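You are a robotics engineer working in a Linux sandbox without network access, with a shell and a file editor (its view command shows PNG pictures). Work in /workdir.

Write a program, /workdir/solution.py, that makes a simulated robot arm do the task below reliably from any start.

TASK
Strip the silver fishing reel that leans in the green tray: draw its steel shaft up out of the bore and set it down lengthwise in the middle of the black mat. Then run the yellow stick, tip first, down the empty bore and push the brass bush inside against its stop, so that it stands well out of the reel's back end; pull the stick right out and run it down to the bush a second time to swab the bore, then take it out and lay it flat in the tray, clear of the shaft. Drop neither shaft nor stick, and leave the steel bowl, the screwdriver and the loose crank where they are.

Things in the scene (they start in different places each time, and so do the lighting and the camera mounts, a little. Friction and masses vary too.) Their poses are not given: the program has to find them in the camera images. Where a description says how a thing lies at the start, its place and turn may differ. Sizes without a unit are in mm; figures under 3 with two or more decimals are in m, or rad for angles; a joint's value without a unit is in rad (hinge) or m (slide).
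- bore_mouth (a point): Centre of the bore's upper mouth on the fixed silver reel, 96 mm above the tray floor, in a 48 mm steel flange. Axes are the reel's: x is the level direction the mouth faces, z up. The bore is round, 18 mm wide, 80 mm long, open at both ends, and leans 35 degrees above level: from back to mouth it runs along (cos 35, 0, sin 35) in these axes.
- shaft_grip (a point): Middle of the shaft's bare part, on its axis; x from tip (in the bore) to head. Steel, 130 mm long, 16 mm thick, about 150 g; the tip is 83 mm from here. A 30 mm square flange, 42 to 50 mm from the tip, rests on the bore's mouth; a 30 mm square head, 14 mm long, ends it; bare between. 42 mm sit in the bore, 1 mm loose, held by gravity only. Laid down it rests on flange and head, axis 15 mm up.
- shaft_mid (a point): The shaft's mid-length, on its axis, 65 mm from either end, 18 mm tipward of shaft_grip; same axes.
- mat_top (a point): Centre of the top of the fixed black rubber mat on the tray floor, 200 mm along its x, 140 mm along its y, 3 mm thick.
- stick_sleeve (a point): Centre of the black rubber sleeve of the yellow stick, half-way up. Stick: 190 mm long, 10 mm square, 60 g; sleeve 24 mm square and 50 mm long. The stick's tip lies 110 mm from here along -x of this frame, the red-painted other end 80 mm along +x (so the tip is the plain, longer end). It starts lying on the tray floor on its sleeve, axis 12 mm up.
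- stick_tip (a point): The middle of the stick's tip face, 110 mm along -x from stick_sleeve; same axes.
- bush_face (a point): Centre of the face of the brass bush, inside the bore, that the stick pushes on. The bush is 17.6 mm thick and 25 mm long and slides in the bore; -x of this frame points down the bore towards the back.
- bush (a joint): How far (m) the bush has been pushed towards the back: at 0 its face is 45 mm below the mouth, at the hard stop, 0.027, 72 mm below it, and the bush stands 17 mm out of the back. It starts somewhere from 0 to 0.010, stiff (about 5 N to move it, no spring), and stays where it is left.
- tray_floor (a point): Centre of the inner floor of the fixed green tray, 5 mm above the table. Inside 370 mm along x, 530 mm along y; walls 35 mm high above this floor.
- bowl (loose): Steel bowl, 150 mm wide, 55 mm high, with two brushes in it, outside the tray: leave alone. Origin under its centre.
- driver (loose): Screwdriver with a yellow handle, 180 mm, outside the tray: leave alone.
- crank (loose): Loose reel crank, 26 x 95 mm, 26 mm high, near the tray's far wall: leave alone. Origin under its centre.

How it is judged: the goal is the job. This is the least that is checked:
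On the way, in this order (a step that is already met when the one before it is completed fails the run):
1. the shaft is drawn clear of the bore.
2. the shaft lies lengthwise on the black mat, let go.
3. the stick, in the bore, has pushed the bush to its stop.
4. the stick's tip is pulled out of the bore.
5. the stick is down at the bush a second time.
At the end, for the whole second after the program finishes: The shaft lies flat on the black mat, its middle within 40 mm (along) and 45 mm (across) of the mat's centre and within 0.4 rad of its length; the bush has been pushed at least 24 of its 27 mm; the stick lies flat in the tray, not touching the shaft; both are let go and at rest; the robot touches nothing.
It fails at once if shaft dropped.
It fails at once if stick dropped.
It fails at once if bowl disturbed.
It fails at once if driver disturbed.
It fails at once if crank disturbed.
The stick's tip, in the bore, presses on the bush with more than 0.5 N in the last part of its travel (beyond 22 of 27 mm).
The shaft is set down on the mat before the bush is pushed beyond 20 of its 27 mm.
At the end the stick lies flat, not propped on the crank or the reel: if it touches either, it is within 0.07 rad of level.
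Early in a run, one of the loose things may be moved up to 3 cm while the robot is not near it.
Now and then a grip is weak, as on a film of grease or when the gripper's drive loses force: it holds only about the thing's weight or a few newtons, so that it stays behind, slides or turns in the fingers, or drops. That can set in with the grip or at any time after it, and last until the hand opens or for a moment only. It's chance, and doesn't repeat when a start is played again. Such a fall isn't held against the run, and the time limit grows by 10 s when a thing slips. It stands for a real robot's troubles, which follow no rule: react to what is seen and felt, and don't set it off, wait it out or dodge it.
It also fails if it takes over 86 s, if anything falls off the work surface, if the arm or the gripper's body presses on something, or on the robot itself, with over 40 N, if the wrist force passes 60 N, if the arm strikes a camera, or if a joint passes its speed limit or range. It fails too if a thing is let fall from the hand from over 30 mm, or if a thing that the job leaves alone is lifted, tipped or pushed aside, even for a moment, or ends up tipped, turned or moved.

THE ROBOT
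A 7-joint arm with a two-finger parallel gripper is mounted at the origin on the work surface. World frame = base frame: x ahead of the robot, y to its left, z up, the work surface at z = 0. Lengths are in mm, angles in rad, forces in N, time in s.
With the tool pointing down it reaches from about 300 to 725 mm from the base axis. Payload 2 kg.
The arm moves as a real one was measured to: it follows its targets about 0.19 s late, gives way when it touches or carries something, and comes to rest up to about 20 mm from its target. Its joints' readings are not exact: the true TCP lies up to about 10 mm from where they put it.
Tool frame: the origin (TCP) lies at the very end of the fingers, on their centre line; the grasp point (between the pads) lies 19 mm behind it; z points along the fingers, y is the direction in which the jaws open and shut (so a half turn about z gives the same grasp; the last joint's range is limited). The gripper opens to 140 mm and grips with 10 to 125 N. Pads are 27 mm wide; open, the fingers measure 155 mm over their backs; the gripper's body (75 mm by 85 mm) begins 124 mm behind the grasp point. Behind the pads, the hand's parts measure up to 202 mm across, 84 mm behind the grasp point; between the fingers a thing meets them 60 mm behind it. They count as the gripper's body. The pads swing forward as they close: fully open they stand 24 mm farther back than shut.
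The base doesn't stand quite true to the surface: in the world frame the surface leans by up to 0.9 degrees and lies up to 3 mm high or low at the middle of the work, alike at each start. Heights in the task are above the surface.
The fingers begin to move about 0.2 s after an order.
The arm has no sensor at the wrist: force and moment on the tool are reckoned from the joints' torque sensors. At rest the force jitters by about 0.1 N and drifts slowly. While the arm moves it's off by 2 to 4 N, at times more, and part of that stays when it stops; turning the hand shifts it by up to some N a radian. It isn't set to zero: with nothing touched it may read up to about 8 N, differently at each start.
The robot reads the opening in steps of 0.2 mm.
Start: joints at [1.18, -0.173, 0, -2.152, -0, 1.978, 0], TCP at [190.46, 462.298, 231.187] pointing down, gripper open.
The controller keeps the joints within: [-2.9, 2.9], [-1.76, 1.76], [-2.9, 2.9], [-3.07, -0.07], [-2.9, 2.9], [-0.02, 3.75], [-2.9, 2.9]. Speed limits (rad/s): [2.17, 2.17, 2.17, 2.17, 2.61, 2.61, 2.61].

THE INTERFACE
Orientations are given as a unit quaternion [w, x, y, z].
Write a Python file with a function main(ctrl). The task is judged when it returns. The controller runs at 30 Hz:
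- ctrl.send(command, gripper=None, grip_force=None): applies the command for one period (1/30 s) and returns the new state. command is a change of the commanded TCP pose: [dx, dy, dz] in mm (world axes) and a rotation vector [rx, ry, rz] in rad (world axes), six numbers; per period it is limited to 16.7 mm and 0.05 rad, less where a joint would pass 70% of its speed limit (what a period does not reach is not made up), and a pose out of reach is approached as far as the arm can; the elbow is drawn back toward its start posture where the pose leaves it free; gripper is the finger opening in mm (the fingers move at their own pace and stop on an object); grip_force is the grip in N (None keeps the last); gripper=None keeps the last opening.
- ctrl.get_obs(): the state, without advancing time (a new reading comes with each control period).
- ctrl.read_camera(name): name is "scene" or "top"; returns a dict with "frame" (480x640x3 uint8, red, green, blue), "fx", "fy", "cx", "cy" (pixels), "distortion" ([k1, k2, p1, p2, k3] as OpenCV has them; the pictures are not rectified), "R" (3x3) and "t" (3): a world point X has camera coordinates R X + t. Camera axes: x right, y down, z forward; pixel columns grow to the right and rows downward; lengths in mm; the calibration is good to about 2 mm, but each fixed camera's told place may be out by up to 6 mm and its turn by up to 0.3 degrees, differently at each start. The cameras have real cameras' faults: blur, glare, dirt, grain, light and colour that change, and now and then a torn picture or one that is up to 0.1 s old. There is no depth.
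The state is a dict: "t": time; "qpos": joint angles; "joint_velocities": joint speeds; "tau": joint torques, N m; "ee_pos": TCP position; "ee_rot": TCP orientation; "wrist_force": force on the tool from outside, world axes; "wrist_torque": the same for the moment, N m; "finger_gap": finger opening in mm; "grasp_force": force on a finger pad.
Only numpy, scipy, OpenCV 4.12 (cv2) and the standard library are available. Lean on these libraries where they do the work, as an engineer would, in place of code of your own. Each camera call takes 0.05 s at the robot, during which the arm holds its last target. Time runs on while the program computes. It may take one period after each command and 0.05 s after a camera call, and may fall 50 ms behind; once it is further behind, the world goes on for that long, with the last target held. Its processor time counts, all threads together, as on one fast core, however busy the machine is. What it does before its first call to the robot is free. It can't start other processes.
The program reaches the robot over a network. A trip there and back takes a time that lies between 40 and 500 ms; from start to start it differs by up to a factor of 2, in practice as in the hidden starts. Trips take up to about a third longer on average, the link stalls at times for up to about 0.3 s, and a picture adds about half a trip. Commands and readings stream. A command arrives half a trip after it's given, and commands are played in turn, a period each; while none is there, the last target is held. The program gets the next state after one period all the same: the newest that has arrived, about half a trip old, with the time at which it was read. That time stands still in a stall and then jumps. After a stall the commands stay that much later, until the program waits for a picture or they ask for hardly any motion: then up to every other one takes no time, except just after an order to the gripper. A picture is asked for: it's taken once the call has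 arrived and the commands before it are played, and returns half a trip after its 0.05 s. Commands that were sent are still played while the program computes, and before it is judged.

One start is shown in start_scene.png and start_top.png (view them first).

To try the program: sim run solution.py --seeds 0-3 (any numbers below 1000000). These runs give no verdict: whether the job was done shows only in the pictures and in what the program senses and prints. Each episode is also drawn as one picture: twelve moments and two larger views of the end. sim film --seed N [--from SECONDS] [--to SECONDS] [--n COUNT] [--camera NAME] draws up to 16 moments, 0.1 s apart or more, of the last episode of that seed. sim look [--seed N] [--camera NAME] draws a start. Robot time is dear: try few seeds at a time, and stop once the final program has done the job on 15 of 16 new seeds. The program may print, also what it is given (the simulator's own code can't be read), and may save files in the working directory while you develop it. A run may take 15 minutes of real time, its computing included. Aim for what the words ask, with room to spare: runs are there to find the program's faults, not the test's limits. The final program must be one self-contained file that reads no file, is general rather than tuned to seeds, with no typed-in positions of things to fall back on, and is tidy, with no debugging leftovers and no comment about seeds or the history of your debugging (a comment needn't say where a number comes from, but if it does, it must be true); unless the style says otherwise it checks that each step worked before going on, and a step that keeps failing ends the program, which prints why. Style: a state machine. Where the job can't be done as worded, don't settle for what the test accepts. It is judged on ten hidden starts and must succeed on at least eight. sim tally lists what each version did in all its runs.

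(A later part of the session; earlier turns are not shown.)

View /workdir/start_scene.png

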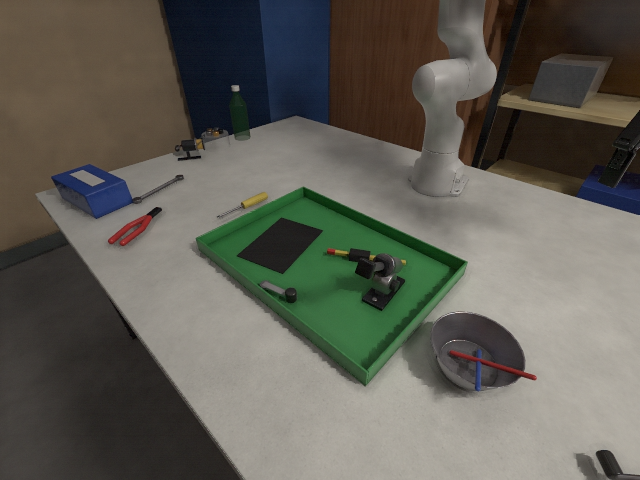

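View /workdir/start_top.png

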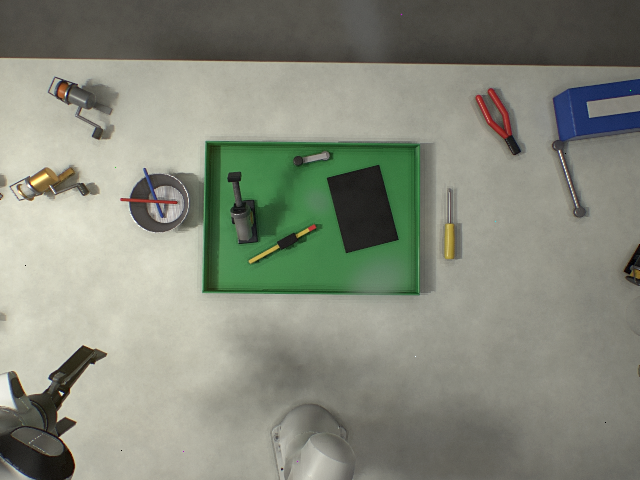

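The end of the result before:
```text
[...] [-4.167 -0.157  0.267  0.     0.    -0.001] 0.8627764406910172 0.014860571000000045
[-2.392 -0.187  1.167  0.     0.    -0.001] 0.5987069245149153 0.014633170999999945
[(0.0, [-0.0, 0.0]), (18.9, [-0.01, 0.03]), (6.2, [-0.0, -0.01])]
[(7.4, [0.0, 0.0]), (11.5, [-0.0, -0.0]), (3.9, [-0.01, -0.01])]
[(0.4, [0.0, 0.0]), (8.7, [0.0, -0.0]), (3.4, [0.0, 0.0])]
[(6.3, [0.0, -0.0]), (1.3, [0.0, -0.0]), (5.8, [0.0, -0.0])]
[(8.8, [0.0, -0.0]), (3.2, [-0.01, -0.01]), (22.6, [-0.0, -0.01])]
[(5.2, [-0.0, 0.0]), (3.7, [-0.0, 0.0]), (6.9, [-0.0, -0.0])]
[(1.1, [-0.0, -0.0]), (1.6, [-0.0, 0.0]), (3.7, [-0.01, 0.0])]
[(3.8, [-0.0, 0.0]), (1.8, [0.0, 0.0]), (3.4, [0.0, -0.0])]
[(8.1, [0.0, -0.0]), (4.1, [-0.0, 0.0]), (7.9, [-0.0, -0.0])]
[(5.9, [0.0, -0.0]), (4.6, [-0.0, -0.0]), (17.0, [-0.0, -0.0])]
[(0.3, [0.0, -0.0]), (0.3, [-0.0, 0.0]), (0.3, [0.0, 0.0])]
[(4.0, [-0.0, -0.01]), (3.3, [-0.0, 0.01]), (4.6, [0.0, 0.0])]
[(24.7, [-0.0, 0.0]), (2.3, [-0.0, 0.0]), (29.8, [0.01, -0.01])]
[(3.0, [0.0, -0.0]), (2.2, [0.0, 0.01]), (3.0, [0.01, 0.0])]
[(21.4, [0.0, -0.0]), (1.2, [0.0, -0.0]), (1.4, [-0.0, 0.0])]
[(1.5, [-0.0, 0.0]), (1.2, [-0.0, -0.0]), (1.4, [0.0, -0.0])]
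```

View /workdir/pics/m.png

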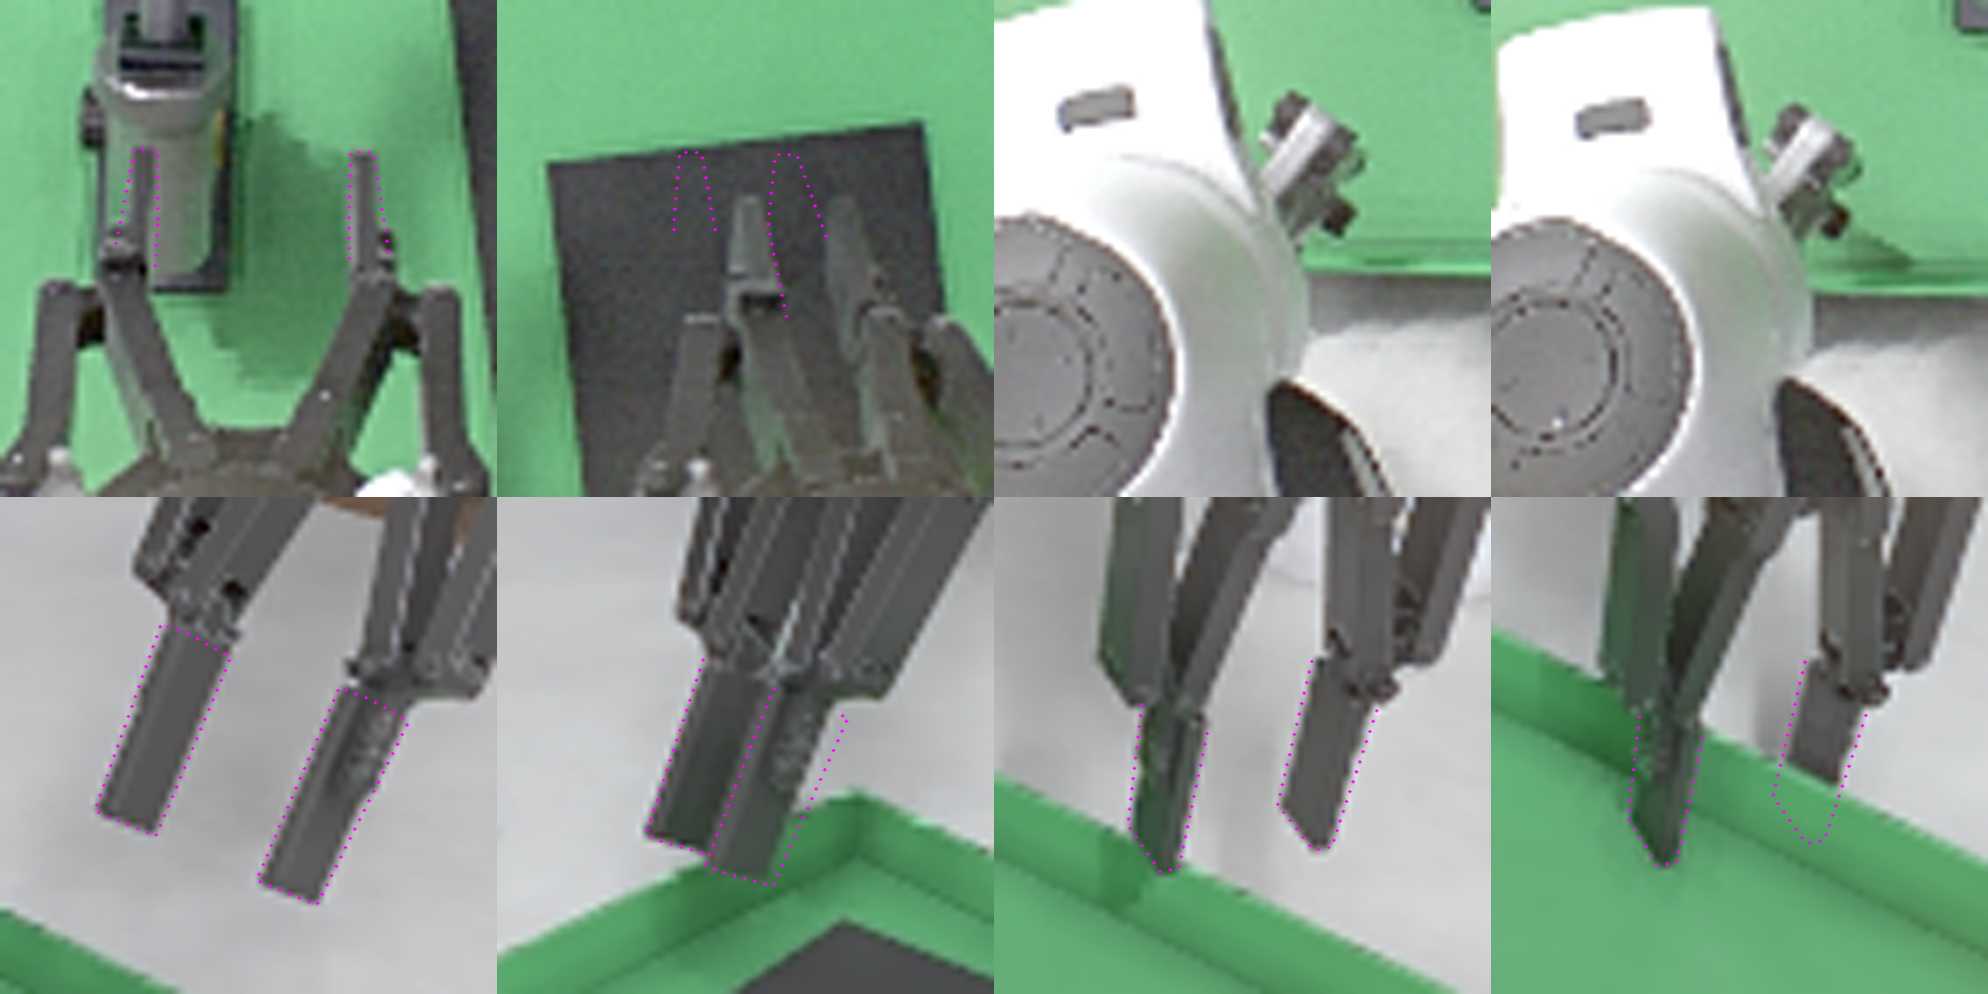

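```bash
cd /workdir; python3 - <<'E'
s=open('src/a_geometry.py').read()
s=s.replace('(pad, 13.5, "dark")','(pad, 12, "finger")')
s=s.replace('''

@cache
def hand_parts''','''CRANK = [box((-48, 48), (-13, 13), (0, 26))]


@cache
def hand_parts''')
open('src/a_geometry.py','w').write(s)
s=open('src/b_vision.py').read()
s=s.replace('''[0, 0, 0, 1]]))

    def project''','''[0, 0, 0, 1]]))
        self.first = None  # the View of the start, against which changes are judged

    def project''')
s=s.replace('''    @cached_property
    def warm(self):''','''    finger = property(lambda self: self.dark)

    @cached_property
    def change(self):
        """Difference from the first picture, less the flicker that runs along the rows."""
        change = np.sqrt(self.colour + 0.03) - np.sqrt(self.camera.first.colour + 0.03)
        return change - np.median(change[:, 100:540:8], axis=1, keepdims=True)

    @cached_property
    def changed(self):
        size = cv2.transform(abs(cv2.GaussianBlur(self.change, (0, 0), 0.8)), np.ones((1, 3), np.float32))
        return (size / 0.25 - 0.2).clip(0, 1)

    @cached_property
    def arrived(self):
        """Things that were not there at the start; shadows on the tray are still green and do not count."""
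        return self.changed * self.solid * (1 - self.yellow)

    @cached_property
    def warm(self):''')
s=s.replace('''if fall.ndim == 3 else fall
''','''if fall.ndim == 3 else fall
        if cue == "finger":  # an edge that was there at the start is not the hand's
            profile = view.at("change", lines[rows])
            slope[rows] = np.minimum(fall, norm(profile[:, :-3] - profile[:, 3:], axis=2))
''')
s=s.replace('''
Edges = named''','''SHAFT_PROBES = [("arrived", 1, np.r_[grid(np.arange(-78, 45, 11), [0], [0]), grid((-37, 40), (-11, 11), [0])]),
                ("arrived", -0.6, np.r_[grid((-72, -54, -18, 0, 18), (-16, 16), [0]), grid((-92, 56), (-4, 4), [0])])]
CRANK_PROBES = [("solid", 1, grid((-40, -20, 0, 20, 40), (-4, 4), [10])),
                ("solid", -0.6, np.r_[grid((-30, 0, 30), (-22, 22), [10]), grid((-56, 56), (-4, 4), [10])])]

Edges = named''')
s=s.replace('''    def at(self, cue''','''    def blank(self, cue, parts, pose, value=0.0):
        """Paint a known thing out of a cue, so that searches pass it over."""
        for part in parts:
            hull = cv2.convexHull(self.camera.project(carry(pose, part.corners)).round().astype(np.int32))
            cv2.fillConvexPoly(getattr(self, cue), hull, value)
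            cv2.polylines(getattr(self, cue), [hull], True, value, 2)

    def at(self, cue''')
s+='''

def find_mat(top, tray):
    patch = grid((-40, 0, 40), (-40, 0, 40), [0])
    return search_floor([top], tray, MAT_PROBES, 0, pitch=8,
                        wanted=lambda p: np.mean([shows(top, "solid", p + d) for d in patch], axis=0) > 0.6)


def find_reel(top, tray):
    return search_floor([top], tray, REEL_PROBES, 0, lambda p: shows(top, "solid", p + BORE[:3, 3]) > 0.5)


def find_crank(top, tray, last=None):
    def wanted(places):
        near = True if last is None else norm(places - last[:3, 3], axis=1) < 50
        return near & (shows(top, "solid", places + 10 * UP) > 0.25)
    return search_floor([top], tray, CRANK_PROBES, 0, wanted, count=30)


def find_lying_stick(views, tray, blockers=()):
    """The stick in or beside the tray, level or propped on something."""
    ring = 55 * np.array([turn(z=angle)[:3, 0] for angle in np.arange(0, 2 * np.pi, 0.12)])

    def wanted(places):
        return views[0].at("yellow", views[0].camera.project(places[:, None] + ring)).max(1) > 0.4

    pose, score = search_floor(views[:1], tray, STICK_PROBES, 12, wanted, pitch=6, margin=60)
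    if score < 0.5 or not blockers:
        return pose, score
    ray = carry(inv(pose), views[0].camera.pose[:3, 3])
    heights = np.arange(-5, 60, 5)
    tilts = [turn(y=angle) for angle in np.arange(-0.8, 0.81, 0.05)]
    propped, better = likeliest(views, STICK_PROBES, pose @ pose_grid(np.outer(heights, ray / ray[2]), tilts))
    if better > likeliest(views, STICK_PROBES, pose[None])[1] + 0.1:
        pose = propped
    return fit(views, STICK, pose, (4, 4, 1, 0, 0.02, 0.05), blockers)[0], score


def find_near(views, parts, probes, guess, slides, tilts, blockers):
    """A thing that may have slid along its axis and turned about its y axis; returns pose and edge support."""
    turns = [turn(y=angle) for angle in tilts]
    poses = guess @ pose_grid(grid([0], (-4, 0, 4), (-8, -4, 0, 4, 8)), turns)
    poses = (poses[:, None] @ np.array([shift(x=slide) for slide in slides])).reshape(-1, 4, 4)
    away = norm(poses[:, :3, 3] - guess[:3, 3], axis=1) + 60 * norm(poses[:, :3, 0] - guess[:3, 0], axis=1)
    scores = np.mean([likeness(view, probes, poses) for view in views], axis=0) - 0.001 * away
    return fit(views, parts, poses[scores.argmax()], (4, 4, 4, 0, 0.05, 0.012), blockers)
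'''
open('src/b_vision.py','w').write(s)
E
cat > src/c_arm.py <<'E'


# ---------------------------------------------------------------------------- the arm

RATE = 30
LINKS = [(0, 333, 0), (0, 0, -1), (0, 316, 1), (82.5, 0, 1), (-82.5, 384, -1), (0, 0, 1), (88, 0, 1)]
FLANGE, TOOL_LENGTH = 107.0, 350.866
START_JOINTS = np.array([1.18, -0.173, 0, -2.152, 0, 1.978, 0])
# The joint ranges that plans may use, well inside the real ones.
LOWEST = np.array([-2.6, -1.5, -2.6, -2.92, -2.4, 0.3, -2.65])
HIGHEST = np.array([2.6, 1.5, 2.6, -0.75, 2.4, 3.5, 2.65])

# The arm's springs, dry friction and sag, fitted to recorded motions (SI units, up to a common scale).
JOINT_SPRINGS = np.array([16.4, 20.8, 33.6, 12.0, 24.9, 25.2, 6.8])
FLANGE_SPRINGS = np.array([278.0] * 3 + [10.9] * 3)
JOINT_FRICTION = np.array([0.33, 0.65, 0.41, 0.51, 0.55, 0.56, 0.23])
SAG_WEIGHT, SAG_POINT = 2.0, np.array([82.0, 6.0, 8.0])


class Fault(Exception):
    """A step did not work."""


def kinematics(joints):
    """Tool pose and Jacobian. LINKS holds modified Denavit-Hartenberg a, d and sin(alpha)."""
    pose, frames = np.eye(4), []
    for (a, d, sa), c, s in zip(LINKS, np.cos(joints), np.sin(joints)):
        ca = 1 - abs(sa)
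        pose = pose @ [[c, -s, 0, a], [s * ca, c * ca, -sa, -d * sa], [s * sa, c * sa, ca, d * ca], [0, 0, 0, 1]]
        frames.append(pose)
    pose, frames = pose @ shift(z=TOOL_LENGTH), np.array(frames)
    axes = frames[:, :3, 2]
    return pose, np.c_[np.cross(axes, pose[:3, 3] - frames[:, :3, 3]), axes].T


def joints_for(pose):
    """Joints that reach a pose with the elbow upright (joint 3 at zero), or None."""
    bearing = np.arctan2(pose[1, 3], pose[0, 3])
    joints = np.array([bearing, 0.1, 0, -2.2, 0, 2.3, wrap(bearing - heading(pose))])
    scale = np.array([1 / 400] * 3 + [1] * 3)
    for _ in range(30):
        reached, jacobian = kinematics(joints)
        error = np.r_[minus(pose, reached) * scale, -0.03 * joints[2]]
        if norm(error[:6]) < 0.004:
            joints[6] = wrap(joints[6])
            return joints
        rows = np.vstack([jacobian * scale[:, None], 0.03 * np.eye(7)[2]])
        step = np.linalg.solve(rows.T @ rows + 0.002 * np.eye(7), rows.T @ error)
        joints = joints + step / max(1, 2.5 * abs(step).max())
    return None


def reachable(*poses):
    return all(q is not None and (q > LOWEST).all() and (q < HIGHEST).all() for q in map(joints_for, poses))


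def limited(step, length, angle):
    return step / max(1, norm(step[:3]) / length, norm(step[3:]) / angle)


def ramp(seconds, easing):
    """Progress from 0 to 1, one value a period: a steady run of `seconds`, smoothed over `easing` more."""
    speed = np.convolve(np.ones(int(seconds * RATE) + 1), np.hanning(int(easing * RATE) + 3)[1:-1])
    return np.cumsum(speed) / speed.sum()


class Arm:
    """The arm and gripper, with an outer loop that takes out the sag and the joints' dry friction."""

    def __init__(self, ctrl):
        self.ctrl = ctrl
        self.obs = ctrl.get_obs()
        self.bias = np.zeros(6)  # from where the joints put the tool to where the cameras see it
        self.goal = self.pose
        self.sent = kinematics(START_JOINTS)[0]
        self.recent = deque([np.zeros(6)] * 3, maxlen=3)
        self.lag = np.zeros((2, 6))
        self.error, self.trim = np.zeros(6), np.zeros(6)
        self.sliding, self.drift = np.zeros(7), np.zeros(7)
        self.forces = deque([self.obs["wrist_force"]], maxlen=12)
        self.zero = self.forces[0]
        self.stale = 0
        self.width = None  # of what is held

    @property
    def pose(self):
        pose = shift(*self.obs["ee_pos"])
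        pose[:3, :3] = Rotation.from_quat(self.obs["ee_rot"], scalar_first=True).as_matrix()
        return plus(pose, self.bias)

    @property
    def force(self):
        return np.mean(list(self.forces)[-2:], axis=0) - self.zero

    @property
    def hand(self):
        return hand_parts(round(self.obs["finger_gap"])), self.pose

    def tare(self):
        self.zero = np.mean(self.forces, axis=0)

    def correct(self, offset):
        """Take note that the tool is `offset` away from where it was thought to be."""
        step = np.r_[offset, 0, 0, 0]
        self.bias = self.bias + step
        self.goal, self.sent = plus(self.goal, step), plus(self.sent, step)

    def _send(self, command, rate=np.zeros(6), **gripper):
        """One period. Also advances the model of how far the arm should trail a goal that moves by `rate`."""
        self.recent.append(rate)
        self.lag -= rate
        self.lag[0] += (-sum(self.recent) - self.lag[0]) / 3.1
        self.lag[1] += (self.lag[0] - self.lag[1]) / 3.1
        obs = self.ctrl.send(command, **gripper)
        self.sent = plus(self.sent, command)
        self.stale = self.stale + 1 if obs["t"] <= self.obs["t"] else 0
        self.obs = obs
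        self.forces.append(obs["wrist_force"])

    def _ride_out_stall(self):
        """Stand still while the link is down, and as long again, which lets the late commands catch up."""
        periods = 0
        while self.stale and periods < 2 * RATE:
            self._send(np.zeros(6))
            periods += 1
        for _ in range(periods + 2):
            self._send(np.zeros(6))

    def step(self, goal, friction=1.0, **gripper):
        """Track `goal` for one period; `friction` scales the push against the joints' friction."""
        if self.stale > 1:
            self._ride_out_stall()
        pose, rate = self.pose, minus(goal, self.goal)
        self.goal = goal
        if not self.stale:
            self.error = limited(minus(goal, pose) - rate + self.lag[1] + (self.lag[0] - self.lag[1]) / 2.1, 12, 0.04)
        if norm(rate[:3]) < 2 and norm(rate[3:]) < 0.005 and norm(self.force) < 6:
            self.trim += (0.7 * self.error + 2.5 * (self.error - limited(self.error, 4, 0.015))) / RATE

        jacobian = kinematics(self.obs["qpos"])[1]
        inverse = np.linalg.pinv(jacobian)
        speeds = np.asarray(self.obs["joint_velocities"])
        self.drift += 0.15 * (speeds - inverse @ jacobian @ speeds - self.drift)  # the elbow's own motion
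        wanted = inverse @ (rate * RATE + 2.6 * self.error) + self.drift
        self.sliding += 0.5 * (friction * np.tanh(wanted / 0.008) - self.sliding)

        def at(point):
            return (jacobian[:3] + np.cross(jacobian[3:].T, pose[:3, :3] @ point).T) / 1000

        flange = np.r_[at([0, 0, FLANGE - TOOL_LENGTH]), jacobian[3:]]
        springs = np.diag(JOINT_SPRINGS) + flange.T * FLANGE_SPRINGS @ flange
        torque = JOINT_FRICTION * self.sliding + SAG_WEIGHT * at(SAG_POINT)[2]
        target = plus(goal, rate + self.error + self.trim + jacobian @ np.linalg.solve(springs, torque))
        command = limited(minus(target, self.sent), 16, 0.048)
        self._send(command / max(1, abs(inverse @ command).max() / 0.043), rate, **gripper)
        if self.width is not None and self.obs["finger_gap"] < self.width - 4:
            self.width = None
            raise Fault("it slipped out of the grip")

    def hold(self, seconds, friction=1.0):
        for _ in range(round(seconds * RATE)):
            self.step(self.goal, friction)

    def halt(self):
        """Make the place where the tool is now the goal."""
        self.goal = self.pose
        self.recent.extend([np.zeros(6)] * 3)
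        self.lag[:] = 0
        self.hold(0.1, friction=0)

    def settle(self, within=1.0, seconds=1.5):
        """Wait until the tool stays at its goal; says whether it does."""
        calm = 0
        for _ in range(round(seconds * RATE)):
            self.step(self.goal)
            miss = minus(self.goal, self.pose)
            calm = calm + 1 if norm(miss[:3]) < within and norm(miss[3:]) < within / 130 else 0
            if calm == 4:
                return True
        return False

    def _follow(self, goals):
        limit = max(22, norm(self.force) + 10)
        for goal in goals:
            self.step(goal)
            if norm(self.force) > limit:
                self.halt()
                raise Fault("the hand bumped into something")

    def move(self, goal, speed=250.0):
        """A straight move through free space."""
        start, step = self.goal, minus(goal, self.goal)
        seconds = max(norm(step[:3]) / speed, norm(step[3:]) / 0.9)
        self._follow(plus(start, s * step) for s in ramp(seconds, min(0.4, 0.15 + seconds)))

    def travel(self, goal):
        """A long move: the tool's point goes straight, and the hand turns the way the last joint's range allows."""
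        start, step = self.goal, minus(goal, self.goal)
        end = joints_for(goal)
        if end is None:
            raise Fault("the place is out of reach")
        bearings = [np.arctan2(pose[1, 3], pose[0, 3]) for pose in (start, goal)]
        rough = bearings[1] - bearings[0] - (end[6] - self.obs["qpos"][6])
        spin = rough + wrap(heading(goal) - heading(start) - rough)
        lean = minus(turn(z=-spin) @ goal, start)[3:]
        seconds = max(norm(step[:3]) / 380, np.hypot(spin, norm(lean)) / 1.2,
                      abs(end - self.obs["qpos"])[[1, 3, 5, 6]].max() / 1.05)
        self._follow(plus(plus(start, s * np.r_[step[:3], lean]), [0, 0, 0, 0, 0, s * spin])
                     for s in ramp(seconds, 0.6))

    def feel(self, direction, distance, speed, limit):
        """Advance along a line, giving way sideways. Stops and returns True if resisted with over `limit`."""
        steps = np.diff(ramp(abs(distance) / speed, 0.2), prepend=0) * distance
        for advance in steps:
            along = self.force @ direction
            side = self.force - along * direction
            if -along > limit:
                self.halt()
                return True
            if norm(side) > 35:
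                self.halt()
                raise Fault("the hand is being forced sideways")
            give = side * max(0, 1 - 3.5 / max(norm(side), 1e-6)) * 0.8 / RATE
            self.step(plus(self.goal, np.r_[advance * direction + give, 0, 0, 0]))
        return False

    def open(self, gap, wait=True):
        self.width = None
        self.step(self.goal, gripper=gap, grip_force=40)
        for _ in range(2 * RATE * wait):
            self.step(self.goal, friction=0)
            if abs(self.obs["finger_gap"] - gap) < 2:
                break

    def close(self, width, force):
        """Grip something of a known width."""
        self.step(self.goal, friction=0, gripper=0, grip_force=force)
        start, gaps = self.obs["finger_gap"], deque(maxlen=6)
        for _ in range(2 * RATE):
            self.step(self.goal, friction=0)
            gaps.append(self.obs["finger_gap"])
            if gaps[0] < start - 2 and np.ptp(gaps) < 0.5:
                break
        if abs(gaps[-1] - width) > 3.5:
            raise Fault(f"the fingers stopped at {gaps[-1]:.0f} mm instead of {width} mm")
        self.width = gaps[-1]
E
cat > src/d_plan.py <<'E'


# ---------------------------------------------------------------------------- planning

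# width: between the pads; rest: height of the axis when it lies; holds: where along it to grip, best first.
Item = namedtuple("Item", "name parts probes width force rest ends holds")
THE_SHAFT = Item("shaft", SHAFT, SHAFT_PROBES, 16, 70, 15, (-83, 47), (-6, 2, 10))
THE_STICK = Item("stick", STICK, STICK_PROBES, 24, 80, 12, (-110, 80), (0, 8, -5))

PAD_OVERLAP = 9.0  # how far the finger ends reach past the axis of what they grip
APPROACH = 50.0
TRAVEL_HEIGHT = 205.0


def raised(pose, height):
    """The pose lifted to a height, if it is lower."""
    return shift(z=max(0, height - pose[2, 3])) @ pose


def upright(pose):
    """The pose rolled about its x axis until its y axis is level."""
    return shift(*pose[:3, 3]) @ turn(z=heading(pose)) @ turn(y=-np.arcsin(np.clip(pose[2, 0], -1, 1)))


def hold_at(along, pitch, flipped):
    """The tool's pose on a thing: across its axis from above, leaning by `pitch` towards its +x end."""
    return shift(x=along) @ turn(y=pitch) @ turn(x=np.pi) @ turn(z=np.pi * flipped) @ shift(z=PAD_OVERLAP - 9 * abs(pitch))


@cache
def hand_points(gap):
    """Points spread over the gripper, for clearance checks."""
    pairs = np.array([pair for part in hand_parts(gap)[:-1] for pair in itertools.combinations(part.corners, 2)])
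    points = np.concatenate([s * pairs[:, 0] + (1 - s) * pairs[:, 1] for s in np.linspace(0, 1, 5)])
    return np.unique(points.round(), axis=0)


def clearance(points, obstacles):
    """Least distance from a set of points (or from each set of a stack) to a list of (parts, pose)."""
    least = np.inf
    for parts, pose in obstacles:
        local = carry(inv(pose), points)
        least = np.minimum(least, np.min([part.distance(local).min(-1) for part in parts], axis=0))
    return least


def plan_grasp(item, pose, obstacles, later):
    """Choose a hold and an opening that clear the obstacles.

    `later` lists alternatives, each a list of poses to which the thing is to be taken. Returns
    (hold, opening, fit for that); if no hold is fit for it, one that at least picks the thing up.
    """
    options = []
    for along, pitch, spare in itertools.product(item.holds, (0, 0.2, -0.2, 0.4, -0.35, 0.55), (28, 18)):
        tool = pose @ hold_at(along, pitch, False)
        points = hand_points(item.width + spare)
        room = clearance(carry(tool, np.r_[points, points - 25 * UP]), obstacles)
        cost = 12 * abs(pitch) + abs(along - item.holds[0]) / 4 - spare / 5 + max(0, 14 - room) * 1.5
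        if room > 0:
            options.append((cost, along, pitch, item.width + spare))
    fallback = None
    for pitch in dict.fromkeys(option[2] for option in sorted(options)):
        cost, along, _, opening = min(option for option in options if option[2] == pitch)
        for flipped in (False, True):
            hold = hold_at(along, pitch, flipped)
            above = pose @ hold @ shift(z=-APPROACH)
            if reachable(pose @ hold, above, raised(above, TRAVEL_HEIGHT)):
                if any(reachable(*(goal @ hold for goal in goals)) for goals in later):
                    return hold, opening, True
                fallback = fallback or (hold, opening, False)
    if fallback is None:
        raise Fault(f"there is no way to get the fingers round the {item.name}")
    return fallback


def footprint(item):
    """Points on a lying thing's sides, and on the sides of the hand that lets go of it."""
    half = item.width / 2 + 8
    return np.r_[grid(np.linspace(*item.ends, 9), (-item.rest, item.rest), [-3]),
                 grid((-14, 14), (-half - 8, half + 8), [0]) + [item.holds[0], 0, 0],
                 grid((-18, 18), (-half - 36, half + 36), (70, 105))]


def mat_places(mat, obstacles):
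    """Poses for the shaft along the mat, best first, each with its distance from the middle."""
    offsets = grid(np.arange(-24, 25, 8), np.arange(-32, 33, 4), [0])
    poses = mat @ pose_grid(offsets + (MAT_HEIGHT + THE_SHAFT.rest) * UP, [turn(), turn(z=np.pi)]) @ shift(x=18)
    away = np.repeat(norm(offsets, axis=1), 2)
    crowded = (8 - clearance(carry(poses, footprint(THE_SHAFT)), obstacles)).clip(0)
    order = np.argsort(away + 10 * crowded - poses[:, 0, 0])
    return poses[order], (away + 10 * crowded)[order]


def floor_places(tray, obstacles, near):
    """Poses for the stick on the open tray floor, red end away from the robot, best first."""
    places = carry(tray, grid(np.arange(-140, 141, 20), np.arange(-220, 221, 20), [THE_STICK.rest]))
    places = places[clearance(places[:, None], obstacles) > 28]
    poses = pose_grid(places, [tray @ turn(z=angle) for angle in np.radians(np.arange(-105, 106, 15))])
    room = clearance(carry(poses, footprint(THE_STICK)), obstacles)
    effort = norm(poses[:, :2, 3] - near[:2, 3], axis=1) / 60 + 3 * norm(poses[:, :2, 0] - near[:2, 0], axis=1)
    order = np.argsort(effort - room.clip(max=30))
    return poses[order[room[order] > 5]]
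E
cat > src/e_job.py <<'E'


# ---------------------------------------------------------------------------- the state machine

CAMERAS = ("top", "scene")
STANDOFF = 14.0  # of the stick's tip from the mouth, before and after a stroke
STROKES = 2
MAX_FAULTS = 4  # of any one state
# Where to aim, across the bore, after each miss of the mouth.
SEARCH = [(0, 0), (0, 0), (0, -2.5), (0, 2.5), (2.5, 0), (-2.5, 0), (3, -3), (-3, -3), (3, 3), (-3, 3)]


class State(Enum):
    SURVEY = auto()
    GRASP_SHAFT = auto()
    DRAW_SHAFT = auto()
    LAY_SHAFT = auto()
    GRASP_STICK = auto()
    CARRY_STICK = auto()
    ENTER_BORE = auto()
    PUSH_BUSH = auto()
    WITHDRAW = auto()
    LAY_STICK = auto()
    INSPECT = auto()
    RECOVER = auto()
    DONE = auto()


class Job:
    """Each State is a method that returns the next State, or raises a Fault, which leads to RECOVER."""

    def __init__(self, ctrl):
        self.ctrl, self.arm = ctrl, Arm(ctrl)
        self.cameras = {}
        self.tray = self.mat = self.reel = self.bore = self.crank = None
        self.poses = {}  # of shaft and stick, where they were last seen or put
        self.held = None  # the Item in the hand
        self.hold = None  # the tool's pose on it
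        self.strokes = 0
        self.aim = np.zeros(2)  # across the bore

    def run(self):
        state, faults, visits = State.SURVEY, Counter(), Counter()
        while state is not State.DONE:
            visits[state] += 1
            if visits[state] > 3 * MAX_FAULTS:
                return self.say(f"giving up: {state.name} keeps coming round without progress")
            self.say(state.name)
            try:
                state = getattr(self, state.name.lower())()
            except Fault as fault:
                faults[state] += 1
                self.say(f"{state.name} failed: {fault}")
                if faults[state] >= MAX_FAULTS:
                    return self.say(f"giving up: {state.name} failed {MAX_FAULTS} times, last because {fault}")
                state = State.SURVEY if state is State.SURVEY else State.RECOVER
        return self.say("done: shaft on the mat, bush at its stop, bore swabbed, stick in the tray")

    # ---- senses

    def say(self, text):
        print(f"{self.arm.obs['t']:5.1f} s  {text}")

    def look(self, count=1):
        """Stand still and take a View from each camera."""
        self.arm.hold(0.13, friction=0)
        shots = [[self.ctrl.read_camera(name) for name in CAMERAS] for _ in range(count)]
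        self.arm.obs = self.ctrl.get_obs()
        return [View(self.cameras.setdefault(name, Camera(own[0])), [shot["frame"] for shot in own])
                for name, own in zip(CAMERAS, zip(*shots))]

    def obstacles(self, but=None):
        loose = [(item.parts, self.poses[item.name]) for item in (THE_SHAFT, THE_STICK) if item is not but]
        return [(WALLS, self.tray), (REEL, self.reel), (CRANK, self.crank)] + loose

    @property
    def held_pose(self):
        return self.arm.pose @ inv(self.hold)

    def tip(self, item, pose):
        """A thing's tip in the bore's frame: x is negative inside."""
        return carry(inv(self.bore) @ pose, [item.ends[0], 0, 0])

    def in_bore(self, item, pose):
        tip = self.tip(item, pose)
        return -STOP_DEPTH - 40 < tip[0] < 2 and norm(tip[1:]) < 12

    def sight_fingers(self, views):
        """Correct the arm's idea of where it is by where the cameras see the pads."""
        parts, pose = self.arm.hand
        doubt = 3 if self.arm.bias.any() else 8
        middle = self.arm.obs["finger_gap"] / 2 + 4
        probes = [("changed", 1, grid((-7, 7), (-middle, middle), (-7, -20, -35, -50))),
                  ("changed", -0.5, np.r_[grid((-22, 22), (-middle, middle), (-10, -35)),
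                                          grid((-7, 7), (-middle, middle), [8])])]
        steps = grid(*[np.linspace(-2, 2, 11) * doubt] * 3)
        poses = pose @ pose_grid(steps, [turn()])
        scores = sum(likeness(view, probes, poses) for view in views) - 0.015 * (norm(steps, axis=1) / doubt) ** 2
        seen, support = fit(views, parts, poses[scores.argmax()], [3] * 3 + [0.004] * 3, self.obstacles())
        if support < 0.35:
            return False
        self.arm.correct(minus(seen, pose)[:3])
        return True

    def sight_held(self, count=1):
        """Measure how the held thing sits in the fingers, in case it has slid or turned."""
        item, views = self.held, self.look(count)
        if item is THE_SHAFT:
            for view in views:
                view.blank("arrived", *self.arm.hand, 0.3)
        pose, support = find_near(views, item.parts, item.probes, self.held_pose, np.arange(-39, 40, 3),
                                  np.arange(-1.5, 1.51, 0.06), [self.arm.hand, *self.obstacles(item)])
        if support < 0.35:
            return False
        self.hold = inv(pose) @ self.arm.pose
        return True

    def sight_stick(self, views):
        blockers = [self.arm.hand, *self.obstacles(THE_STICK)]
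        seated = self.bore @ turn(y=0.08) @ shift(x=65)
        if likeliest(views, STICK_PROBES, seated @ pose_grid(grid(np.arange(-30, 40, 3), [0], (-8, -4, 0)), [turn()]))[1] > 0.3:
            pose, support = find_near(views, STICK, STICK_PROBES, seated, np.arange(-30, 40, 2),
                                      np.arange(-0.1, 0.3, 0.04), blockers)
            if support > 0.5 and self.in_bore(THE_STICK, pose):
                return pose
        pose, score = find_lying_stick(views, self.tray, blockers)
        if score < 0.5:
            raise Fault("the stick is nowhere to be seen")
        return pose

    def sight_shaft(self, views):
        blockers = [self.arm.hand, *self.obstacles(THE_SHAFT)]
        seat = self.reel @ SHAFT_SEAT
        options = [(seat, fit(views, SHAFT, seat, (1, 1, 1, 0, 0.01, 0.01), blockers, (1.0,))[1] - 0.15)]
        for view, (parts, pose) in itertools.product(views, [self.arm.hand, (REEL, self.reel), (CRANK, self.crank),
                                                             (STICK, self.poses["stick"])]):
            view.blank("arrived", parts, pose, 0.2)
        pose, score = search_floor(views, self.tray, SHAFT_PROBES, THE_SHAFT.rest + 2,
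                                   lambda places: shows(views[0], "arrived", places) > 0.3)
        if score > 0.25:
            for flip, slide in itertools.product((turn(), shift(x=-36) @ turn(z=np.pi)), (-7, 0, 7)):
                options.append(fit(views, SHAFT, pose @ flip @ shift(x=slide), (4, 4, 2, 0, 0.02, 0.05), blockers, (1.5, 1.0)))
        pose, support = max(options, key=lambda option: option[1])
        if support < 0.25:
            raise Fault("the shaft is nowhere to be seen")
        return pose

    def lies_flat(self, item, pose):
        ends = carry(inv(self.tray) @ pose, grid(item.ends, [0], [0]))
        return (abs(ends[:, :2]) < TRAY_HALF).all() and (abs(ends[:, 2] - item.rest - 1) < 8).all()

    # ---- motions

    def go_over(self, pose, height=TRAVEL_HEIGHT):
        """Rise to a safe height and travel to above a pose."""
        if self.arm.goal[2, 3] < height - 25:
            self.arm.move(raised(self.arm.goal, height - 15), 300)
        self.arm.travel(raised(pose, height))

    def pick(self, item, later):
        """Grip a thing where it was last seen. Says whether the hold suits the poses in `later`."""
        arm, pose = self.arm, upright(self.poses[item.name])
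        hold, opening, suits = plan_grasp(item, pose, self.obstacles(item), later)
        grasp = pose @ hold
        arm.open(opening, wait=False)
        self.go_over(grasp @ shift(z=-APPROACH))
        arm.move(grasp @ shift(z=-APPROACH))
        if not arm.settle(2.5, 3):
            raise Fault("the arm does not get to its place")
        if not (self.sight_fingers(self.look()) or arm.bias.any() or self.sight_fingers(self.look(3))):
            raise Fault("the fingers cannot be made out")
        arm.move(grasp @ shift(z=-26), 100)
        arm.tare()
        if arm.feel(grasp[:3, 2], 26, 50, 8):
            if norm(minus(grasp, arm.pose)[:3]) > 7:
                raise Fault(f"the fingers landed on something on their way to the {item.name}")
            arm.move(arm.goal @ shift(z=-3))
        arm.settle(1.2, 0.7)
        if arm.force @ grasp[:3, 2] < -6:  # the finger ends are on the floor
            arm.halt()
            arm.move(arm.goal @ shift(z=-3))
            arm.settle(1.2, 0.5)
        arm.close(item.width, item.force)
        self.held, self.hold = item, hold
        return suits

    def put(self, places):
        """Set the held thing down by touch at the first of the places in reach, let go and lift off."""
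        arm, item = self.arm, self.held
        lean = np.arctan2(-self.hold[0, 2], -self.hold[2, 2])
        hold = turn(y=np.clip(lean, -0.55, 0.55) - lean) @ self.hold  # any further lean is pressed out below
        place = next((p for p in places[:60] if reachable(p @ hold, raised(p @ hold, TRAVEL_HEIGHT))), None)
        if place is None:
            raise Fault(f"there is no place within reach for the {item.name}")
        tool = place @ hold
        hang = -carry(hold @ inv(self.hold), grid(item.ends, [0], [0]))[:, 2].min()
        self.go_over(tool, max(TRAVEL_HEIGHT, 150 + hang))
        arm.move(shift(z=hang + 22) @ tool, 220)
        arm.settle(3, 0.6)
        arm.tare()
        touched = arm.feel(-UP, 10, 50, 5) or arm.feel(-UP, hang + 30, 22, 5)
        if touched and arm.pose[2, 3] > tool[2, 3] + 7:  # one end is down: a light grip lets it swing level
            arm.step(arm.goal, grip_force=10)
            touched = arm.feel(-UP, arm.pose[2, 3] - tool[2, 3] + 18, 30, 14)
        if not touched:
            raise Fault(f"the {item.name} did not touch down")
        arm.open(item.width + 16)
        self.held, self.poses[item.name] = None, place
        arm.move(arm.goal @ shift(z=-35), 150)

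    def stick_goal(self, standoff):
        """The stick's pose in line with the bore, its tip `standoff` outside the mouth."""
        return self.bore @ shift(standoff - THE_STICK.ends[0], *self.aim)

    # ---- states

    def survey(self):
        self.cameras.clear()
        views = self.look(3)
        top = views[0]
        tray = find_tray(top)
        if tray is None:
            raise Fault("the tray is nowhere to be seen")
        things = []
        seated = REEL + [Part(carry(SHAFT_SEAT, part.corners), part.cue) for part in SHAFT]
        for name, parts, finder in (("mat", MAT, find_mat), ("stick", STICK, lambda *_: find_lying_stick(views, tray)),
                                    ("reel", seated, find_reel)):
            pose, score = finder(top, tray)
            if score < 0.5:
                raise Fault(f"the {name} is nowhere to be seen")
            top.blank("solid", parts, pose, 0.3)
            things.append((parts, pose))
        self.tray, self.mat, self.poses["stick"], self.reel = align_cameras(views, tray, things)
        self.bore, self.poses["shaft"] = self.reel @ BORE, self.reel @ SHAFT_SEAT
        self.crank, score = find_crank(top, self.tray)
        if score < 0.35:
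            raise Fault("the crank is nowhere to be seen")
        for view in views:
            view.camera.first = view
        mat_is_free = mat_places(self.mat, self.obstacles(THE_SHAFT))[1][0] < 13
        return State.GRASP_SHAFT if mat_is_free else State.GRASP_STICK

    def grasp_shaft(self):
        seated = self.in_bore(THE_SHAFT, self.poses["shaft"])
        self.pick(THE_SHAFT, [[place] for place in mat_places(self.mat, self.obstacles(THE_SHAFT))[0][:2]])
        if seated:
            return State.DRAW_SHAFT
        self.arm.move(shift(z=110) @ self.arm.goal, 200)
        return State.LAY_SHAFT

    def draw_shaft(self):
        """Pull far enough to clear the mouth even if the pads have slid up to the shaft's head."""
        out = (self.bore @ turn(y=0.02))[:3, 0]
        if self.arm.feel(out, 45, 45, 20) or self.arm.feel(out, 40, 100, 20):
            raise Fault("the shaft sticks in the bore")
        return State.LAY_SHAFT

    def lay_shaft(self):
        self.arm.settle(3, 0.6)
        self.sight_held()
        self.put(mat_places(self.mat, self.obstacles(THE_SHAFT))[0])
        return State.INSPECT

    def grasp_stick(self):
        wanted = self.strokes < STROKES and not self.in_bore(THE_SHAFT, self.poses["shaft"])
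        stroke = [self.stick_goal(standoff) for standoff in (-STOP_DEPTH, 30)]
        suits = self.pick(THE_STICK, [stroke if wanted else []])
        if self.in_bore(THE_STICK, self.held_pose):
            return State.WITHDRAW
        self.arm.move(shift(z=40) @ self.arm.goal, 150)
        return State.CARRY_STICK if wanted and suits else State.LAY_STICK

    def carry_stick(self):
        tool = self.stick_goal(30) @ self.hold
        self.go_over(shift(z=45) @ tool)
        self.arm.move(tool, 150)
        self.arm.settle(2.5)
        if not self.sight_held():
            raise Fault("the stick cannot be made out in the hand")
        return State.ENTER_BORE

    def enter_bore(self):
        """Line the tip up with the mouth by sight, then feel for the opening."""
        arm, centre = self.arm, self.aim
        for offset in SEARCH:
            self.aim = centre + offset
            for _ in range(3):
                if not self.stick_sits_well():
                    self.say("the stick has moved in the fingers; laying it down to grip it anew")
                    return State.LAY_STICK
                arm.move(self.stick_goal(STANDOFF) @ self.hold, 80)
                arm.settle()
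                if not self.sight_held():
                    raise Fault("the stick cannot be made out in the hand")
                if norm(self.tip(THE_STICK, self.held_pose) - [STANDOFF, *self.aim]) < 3:
                    break
            arm.move(self.stick_goal(8) @ self.hold, 30)
            arm.tare()
            if not arm.feel(-self.bore[:3, 0], 24, 22, 7):
                return State.PUSH_BUSH
            self.say("the tip met the flange")
            arm.feel(self.bore[:3, 0], STANDOFF - self.tip(THE_STICK, self.held_pose)[0], 50, 20)
        self.aim = centre
        raise Fault("the tip does not find the mouth")

    def stick_sits_well(self):
        """Is the hold still one with which the stick can go all the way down the bore?"""
        pads = carry(self.hold, [0, 0, -PAD_OVERLAP])
        return (-10 < pads[0] < 20 and pads[2] < 12 and -0.62 < self.hold[0, 2] < 0.42
                and reachable(*(self.stick_goal(standoff) @ self.hold for standoff in (-STOP_DEPTH, STANDOFF))))

    def push_bush(self):
        arm, down = self.arm, -self.bore[:3, 0]

        def to_go(depth):
            return depth + self.tip(THE_STICK, arm.goal @ inv(self.hold))[0]

        stopped = arm.feel(down, to_go(STOP_DEPTH - 6), 45, 16)
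        for limit in (16, 26)[stopped:]:
            if not arm.feel(down, to_go(STOP_DEPTH + 16), 20, limit):
                raise Fault("no stop was felt: the stick slides in the fingers")
            depth = -self.tip(THE_STICK, self.held_pose)[0]
            if depth > STOP_DEPTH - 2.5:
                break
        if abs(depth - STOP_DEPTH) > 2.5 and self.sight_held():
            depth = -self.tip(THE_STICK, self.held_pose)[0]
        if depth < STOP_DEPTH - 4:
            raise Fault(f"the stick jams {depth:.0f} mm down the bore")
        self.strokes += 1
        self.say(f"stroke {self.strokes}: stop felt {depth:.1f} mm below the mouth")
        return State.WITHDRAW

    def withdraw(self):
        for _ in range(3):
            if self.arm.feel(self.bore[:3, 0], STANDOFF + 6 - self.tip(THE_STICK, self.held_pose)[0], 60, 25):
                raise Fault("the stick sticks in the bore")
            self.arm.settle(2, 0.8)
            if not self.sight_held():
                raise Fault("the stick cannot be made out in the hand")
            if self.tip(THE_STICK, self.held_pose)[0] > STANDOFF - 2:
                return State.ENTER_BORE if self.strokes < STROKES else State.LAY_STICK
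        raise Fault("the stick stays behind in the bore")

    def lay_stick(self):
        keep_off_mat = ([box((-100, 100), (-70, 70), (0, 30))], self.mat)
        self.put(floor_places(self.tray, [keep_off_mat, *self.obstacles(THE_STICK)], self.held_pose))
        return State.INSPECT

    def inspect(self):
        """Draw the arm out of the cameras' way, see where everything is, and decide what is left to do."""
        side = np.clip(self.arm.goal[1, 3], -150, 150)
        spin = np.arctan2(side, 320) - np.clip(self.arm.obs["qpos"][6], -2, 2)
        self.go_over(shift(320, side, 220) @ turn(z=spin) @ turn(x=np.pi))
        self.arm.settle(8, 0.5)
        views = self.look(2)
        stick = self.poses["stick"] = self.sight_stick(views)
        for parts, pose in [(MAT, self.mat), (REEL, self.reel), (STICK, stick)]:
            views[0].arrived
            views[0].blank("solid", parts, pose, 0.3)
        crank, score = find_crank(views[0], self.tray, self.crank)
        if score > 0.5:
            self.crank = crank
        shaft = self.poses["shaft"] = self.sight_shaft(views)

        on_mat = inv(self.mat) @ shaft @ shift(x=-18)
        askew = abs(wrap(2 * heading(on_mat))) / 2
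        self.say(f"the shaft is {on_mat[0, 3]:.0f} mm along and {on_mat[1, 3]:.0f} mm across "
                 f"from the mat's middle, {askew:.2f} rad askew")
        if not (self.lies_flat(THE_SHAFT, shaft) and abs(on_mat[0, 3]) < 28 and abs(on_mat[1, 3]) < 36 and askew < 0.25):
            return State.GRASP_SHAFT
        apart = clearance(carry(stick, grid(np.linspace(*THE_STICK.ends, 20), [0], [0])), [(SHAFT, shaft)]) > 16
        if self.strokes < STROKES or not (self.lies_flat(THE_STICK, stick) and apart):
            return State.GRASP_STICK
        return State.DONE

    def recover(self):
        """Get back to an empty, raised hand without letting anything fall."""
        arm, item = self.arm, self.held
        arm.halt()
        if item is not None and arm.obs["finger_gap"] > 5:
            self.sight_held()
            if not self.in_bore(item, self.held_pose):
                return State.LAY_SHAFT if item is THE_SHAFT else State.LAY_STICK
        self.held = None
        arm.open(max(44, round(arm.obs["finger_gap"])))
        arm.move(arm.goal @ shift(z=-APPROACH), 150)
        return State.INSPECT


def main(ctrl):
    Job(ctrl).run()
E
cat > dev/rec.py <<'E'


# ---- development recorder (not part of the solution)
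import pickle as _pk, time as _time, traceback as _tb
np.set_printoptions(precision=2,suppress=True,linewidth=170)
_LOG={'steps':[],'looks':[],'ev':[],'say':[]}
def _wrap(cls,name,after):
    f=getattr(cls,name)
    def g(self,*a,**k):
        h=self.hold;b=self.arm.bias.copy();t=_time.process_time();r=f(self,*a,**k);after(self,r,h,b,_time.process_time()-t);return r
    setattr(cls,name,g)
def _ev(j,kind,pose,**k): _LOG['ev'].append(dict(kind=kind,pose=pose,look=len(_LOG['looks'])-1,t=j.arm.obs['t'],hand=j.arm.pose,gap=j.arm.obs['finger_gap'],poses=dict(j.poses),crank=j.crank,**k))
_fit=fit;_last=[0]
def fit(*a,**k):
    r=_fit(*a,**k);_last[0]=r[1];return r
def _sf(j,r,h,b,t): _ev(j,'hand',j.arm.pose,before=plus(j.arm.pose,b-j.arm.bias),first=not b.any());print('        fingers',r,'sup %.2f'%_last[0],j.arm.bias[:3],'cpu %.2f'%t)
def _sh(j,r,h,b,t):
    _ev(j,j.held.name,j.held_pose,before=j.arm.pose@inv(h));d=minus(h@inv(j.hold),np.eye(4));print('        held',r,'sup %.2f'%_last[0],'moved',d[:3],d[3:]*100,'tip',j.tip(j.held,j.held_pose),'cpu %.2f'%t)
_wrap(Job,'sight_fingers',_sf);_wrap(Job,'sight_held',_sh)
_wrap(Job,'sight_stick',lambda j,r,h,b,t:(_ev(j,'stick',r),print('        stick',(inv(j.tray)@r)[:3,3],'yaw %.2f tilt %.3f sup %.2f cpu %.2f'%(heading(r),r[2,0],_last[0],t))))
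_wrap(Job,'sight_shaft',lambda j,r,h,b,t:(_ev(j,'shaft',r),print('        shaft',(inv(j.tray)@r)[:3,3],'yaw %.2f tilt %.3f cpu %.2f'%(heading(r),r[2,0],t))))
_look=Job.look
def _lk(j,*a,**k):
    _LOG['looks'].append({'top':[],'scene':[]});return _look(j,*a,**k)
Job.look=_lk
_say=Job.say
def _sy(j,t): _LOG['say'].append((j.arm.obs['t'],t));_say(j,t)
Job.say=_sy
def _inject(c,cmd,k): return k
class _Ctrl:
    def __init__(s,c): s.c=c
    def get_obs(s): return s.c.get_obs()
    def save(s):
        j=s.job;_LOG['world']={k:getattr(j,k) for k in('tray','mat','reel','bore','crank')};_LOG['cams']={n:c.pose for n,c in j.cameras.items()}
        _pk.dump(_LOG,open(s.name,'wb'))
    def read_camera(s,n):
        r=s.c.read_camera(n);_LOG['looks'][-1][n].append(r)
        if not hasattr(s,'name'): s.name='/workdir/data/tmp_%d.pkl'%int(abs(r['t'][0])*1e5);print('LOG',s.name)
        return r
    def send(s,cmd,**k):
        o=s.c.send(cmd,**_inject(s,cmd,k));a=s.job.arm;_LOG['steps'].append((o,a.goal,a.bias,a.error,a.trim.copy(),a.zero,s.job.hold,cmd));return o
def main(ctrl):
    c=_Ctrl(ctrl);c.job=Job(c)
    try: c.job.run()
    except Exception: print(_tb.format_exc())
    finally:
        c.save();q=np.array([s[0]['qpos'] for s in _LOG['steps']]);print('qmin',q.min(0),'qmax',q.max(0))
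E
cat > dev/go.sh <<'E'
#!/bin/bash
# usage: go.sh seeds [extra file]
cd /workdir; cat src/*.py > solution.py; cat solution.py dev/rec.py $2 > dev/logged.py
sim run dev/logged.py --seeds $1 > dev/out.txt 2>&1
awk '/^seed [0-9]+:/{s=$2;sub(":","",s)} /LOG /{system("mv "$2" /workdir/data/run_"s".pkl")}' dev/out.txt
cat dev/out.txt >> dev/all.txt; grep -v LOG dev/out.txt
E
chmod +x dev/go.sh; cat src/*.py > solution.py; cat > dev/dry.py <<'E'
# survey + planning only, on saved pictures
import pickle,time,sys
exec(open('solution.py').read())
np.set_printoptions(precision=2,suppress=True,linewidth=170)
class C:
    def __init__(s,d): s.d=d;s.i=0
    def get_obs(s): return s.d['obs']
    def send(s,*a,**k): s.d['obs']=dict(s.d['obs'],t=s.d['obs']['t']+.03);return s.d['obs']
    def read_camera(s,n): s.i+=1;return s.d[n][s.i%3]
def dry(d,i):
    j=Job(C(d));t=[time.process_time()];st=j.survey();t.append(time.process_time())
    a=plan_grasp(THE_SHAFT,upright(j.poses['shaft']),j.obstacles(THE_SHAFT),[[p] for p in mat_places(j.mat,j.obstacles(THE_SHAFT))[0][:2]]);t.append(time.process_time())
    q=joints_for(j.poses['shaft']@a[0]);j.poses['shaft']=mat_places(j.mat,j.obstacles(THE_SHAFT))[0][0]
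    b=plan_grasp(THE_STICK,upright(j.poses['stick']),j.obstacles(THE_STICK),[[j.stick_goal(s) for s in(-72,30)]]);t.append(time.process_time())
    f=floor_places(j.tray,[([box((-100,100),(-70,70),(0,30))],j.mat),*j.obstacles(THE_STICK)],j.stick_goal(20));t.append(time.process_time())
    room=clearance(carry(j.poses['stick']@b[0],hand_points(b[1])),j.obstacles(THE_STICK))
    print(i,st.name,np.diff(t),'q',q[3:],*[(h[[0,0,0],[3,2,0]],o,s) for h,o,s in(a,b)],'room %.0f'%room,len(f),j.crank[:2,3]);return j
if __name__=='__main__':
    for i in range(8): dry(pickle.load(open(f'data/s{i}.pkl','rb')),i)
E
OMP_NUM_THREADS=1 python3 dev/dry.py
```

```text
0 GRASP_SHAFT [0.44 0.04 0.04 0.09] q [-2.73 -0.65  3.14  0.76] (array([-6.,  0.,  1.]), 44, True) (array([0., 0., 1.]), 52, True) room 54 555 [687.95 -24.41]
1 GRASP_SHAFT [0.39 0.03 0.04 0.11] q [-2.5   1.04  2.94 -1.29] (array([-6.,  0.,  1.]), 44, True) (array([0., 0., 1.]), 52, True) room 66 734 [702.56  11.19]
2 GRASP_SHAFT [0.34 0.03 0.04 0.09] q [-2.72 -0.17  3.2   0.19] (array([-6.,  0.,  1.]), 44, True) (array([-2.1 , -0.39,  0.92]), 52, True) room 56 1044 [700.28  22.09]
3 GRASP_SHAFT [0.36 0.04 0.04 0.1 ] q [-2.76 -0.29  3.2   0.32] (array([-6.,  0.,  1.]), 44, True) (array([0., 0., 1.]), 42, True) room 15 794 [699.6   -3.43]
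4 GRASP_SHAFT [0.43 0.03 0.04 0.09] q [-2.54 -0.03  3.16  0.05] (array([-6.,  0.,  1.]), 44, True) (array([0., 0., 1.]), 52, True) room 39 693 [693.65   9.9 ]
5 GRASP_SHAFT [0.39 0.04 0.04 0.1 ] q [-2.77  0.67  3.15 -0.78] (array([-6.,  0.,  1.]), 44, True) (array([0., 0., 1.]), 52, True) room 55 508 [700.06 -35.21]
6 GRASP_SHAFT [0.38 0.03 0.04 0.08] q [-2.6   0.14  3.17 -0.13] (array([-6.,  0.,  1.]), 44, True) (array([0., 0., 1.]), 52, True) room 34 493 [678.56 -14.58]
7 GRASP_SHAFT [0.37 0.03 0.04 0.11] q [-2.78  0.27  3.19 -0.3 ] (array([-6.,  0.,  1.]), 44, True) (array([0., 0., 1.]), 52, True) room 26 782 [695.08  -3.32]
```

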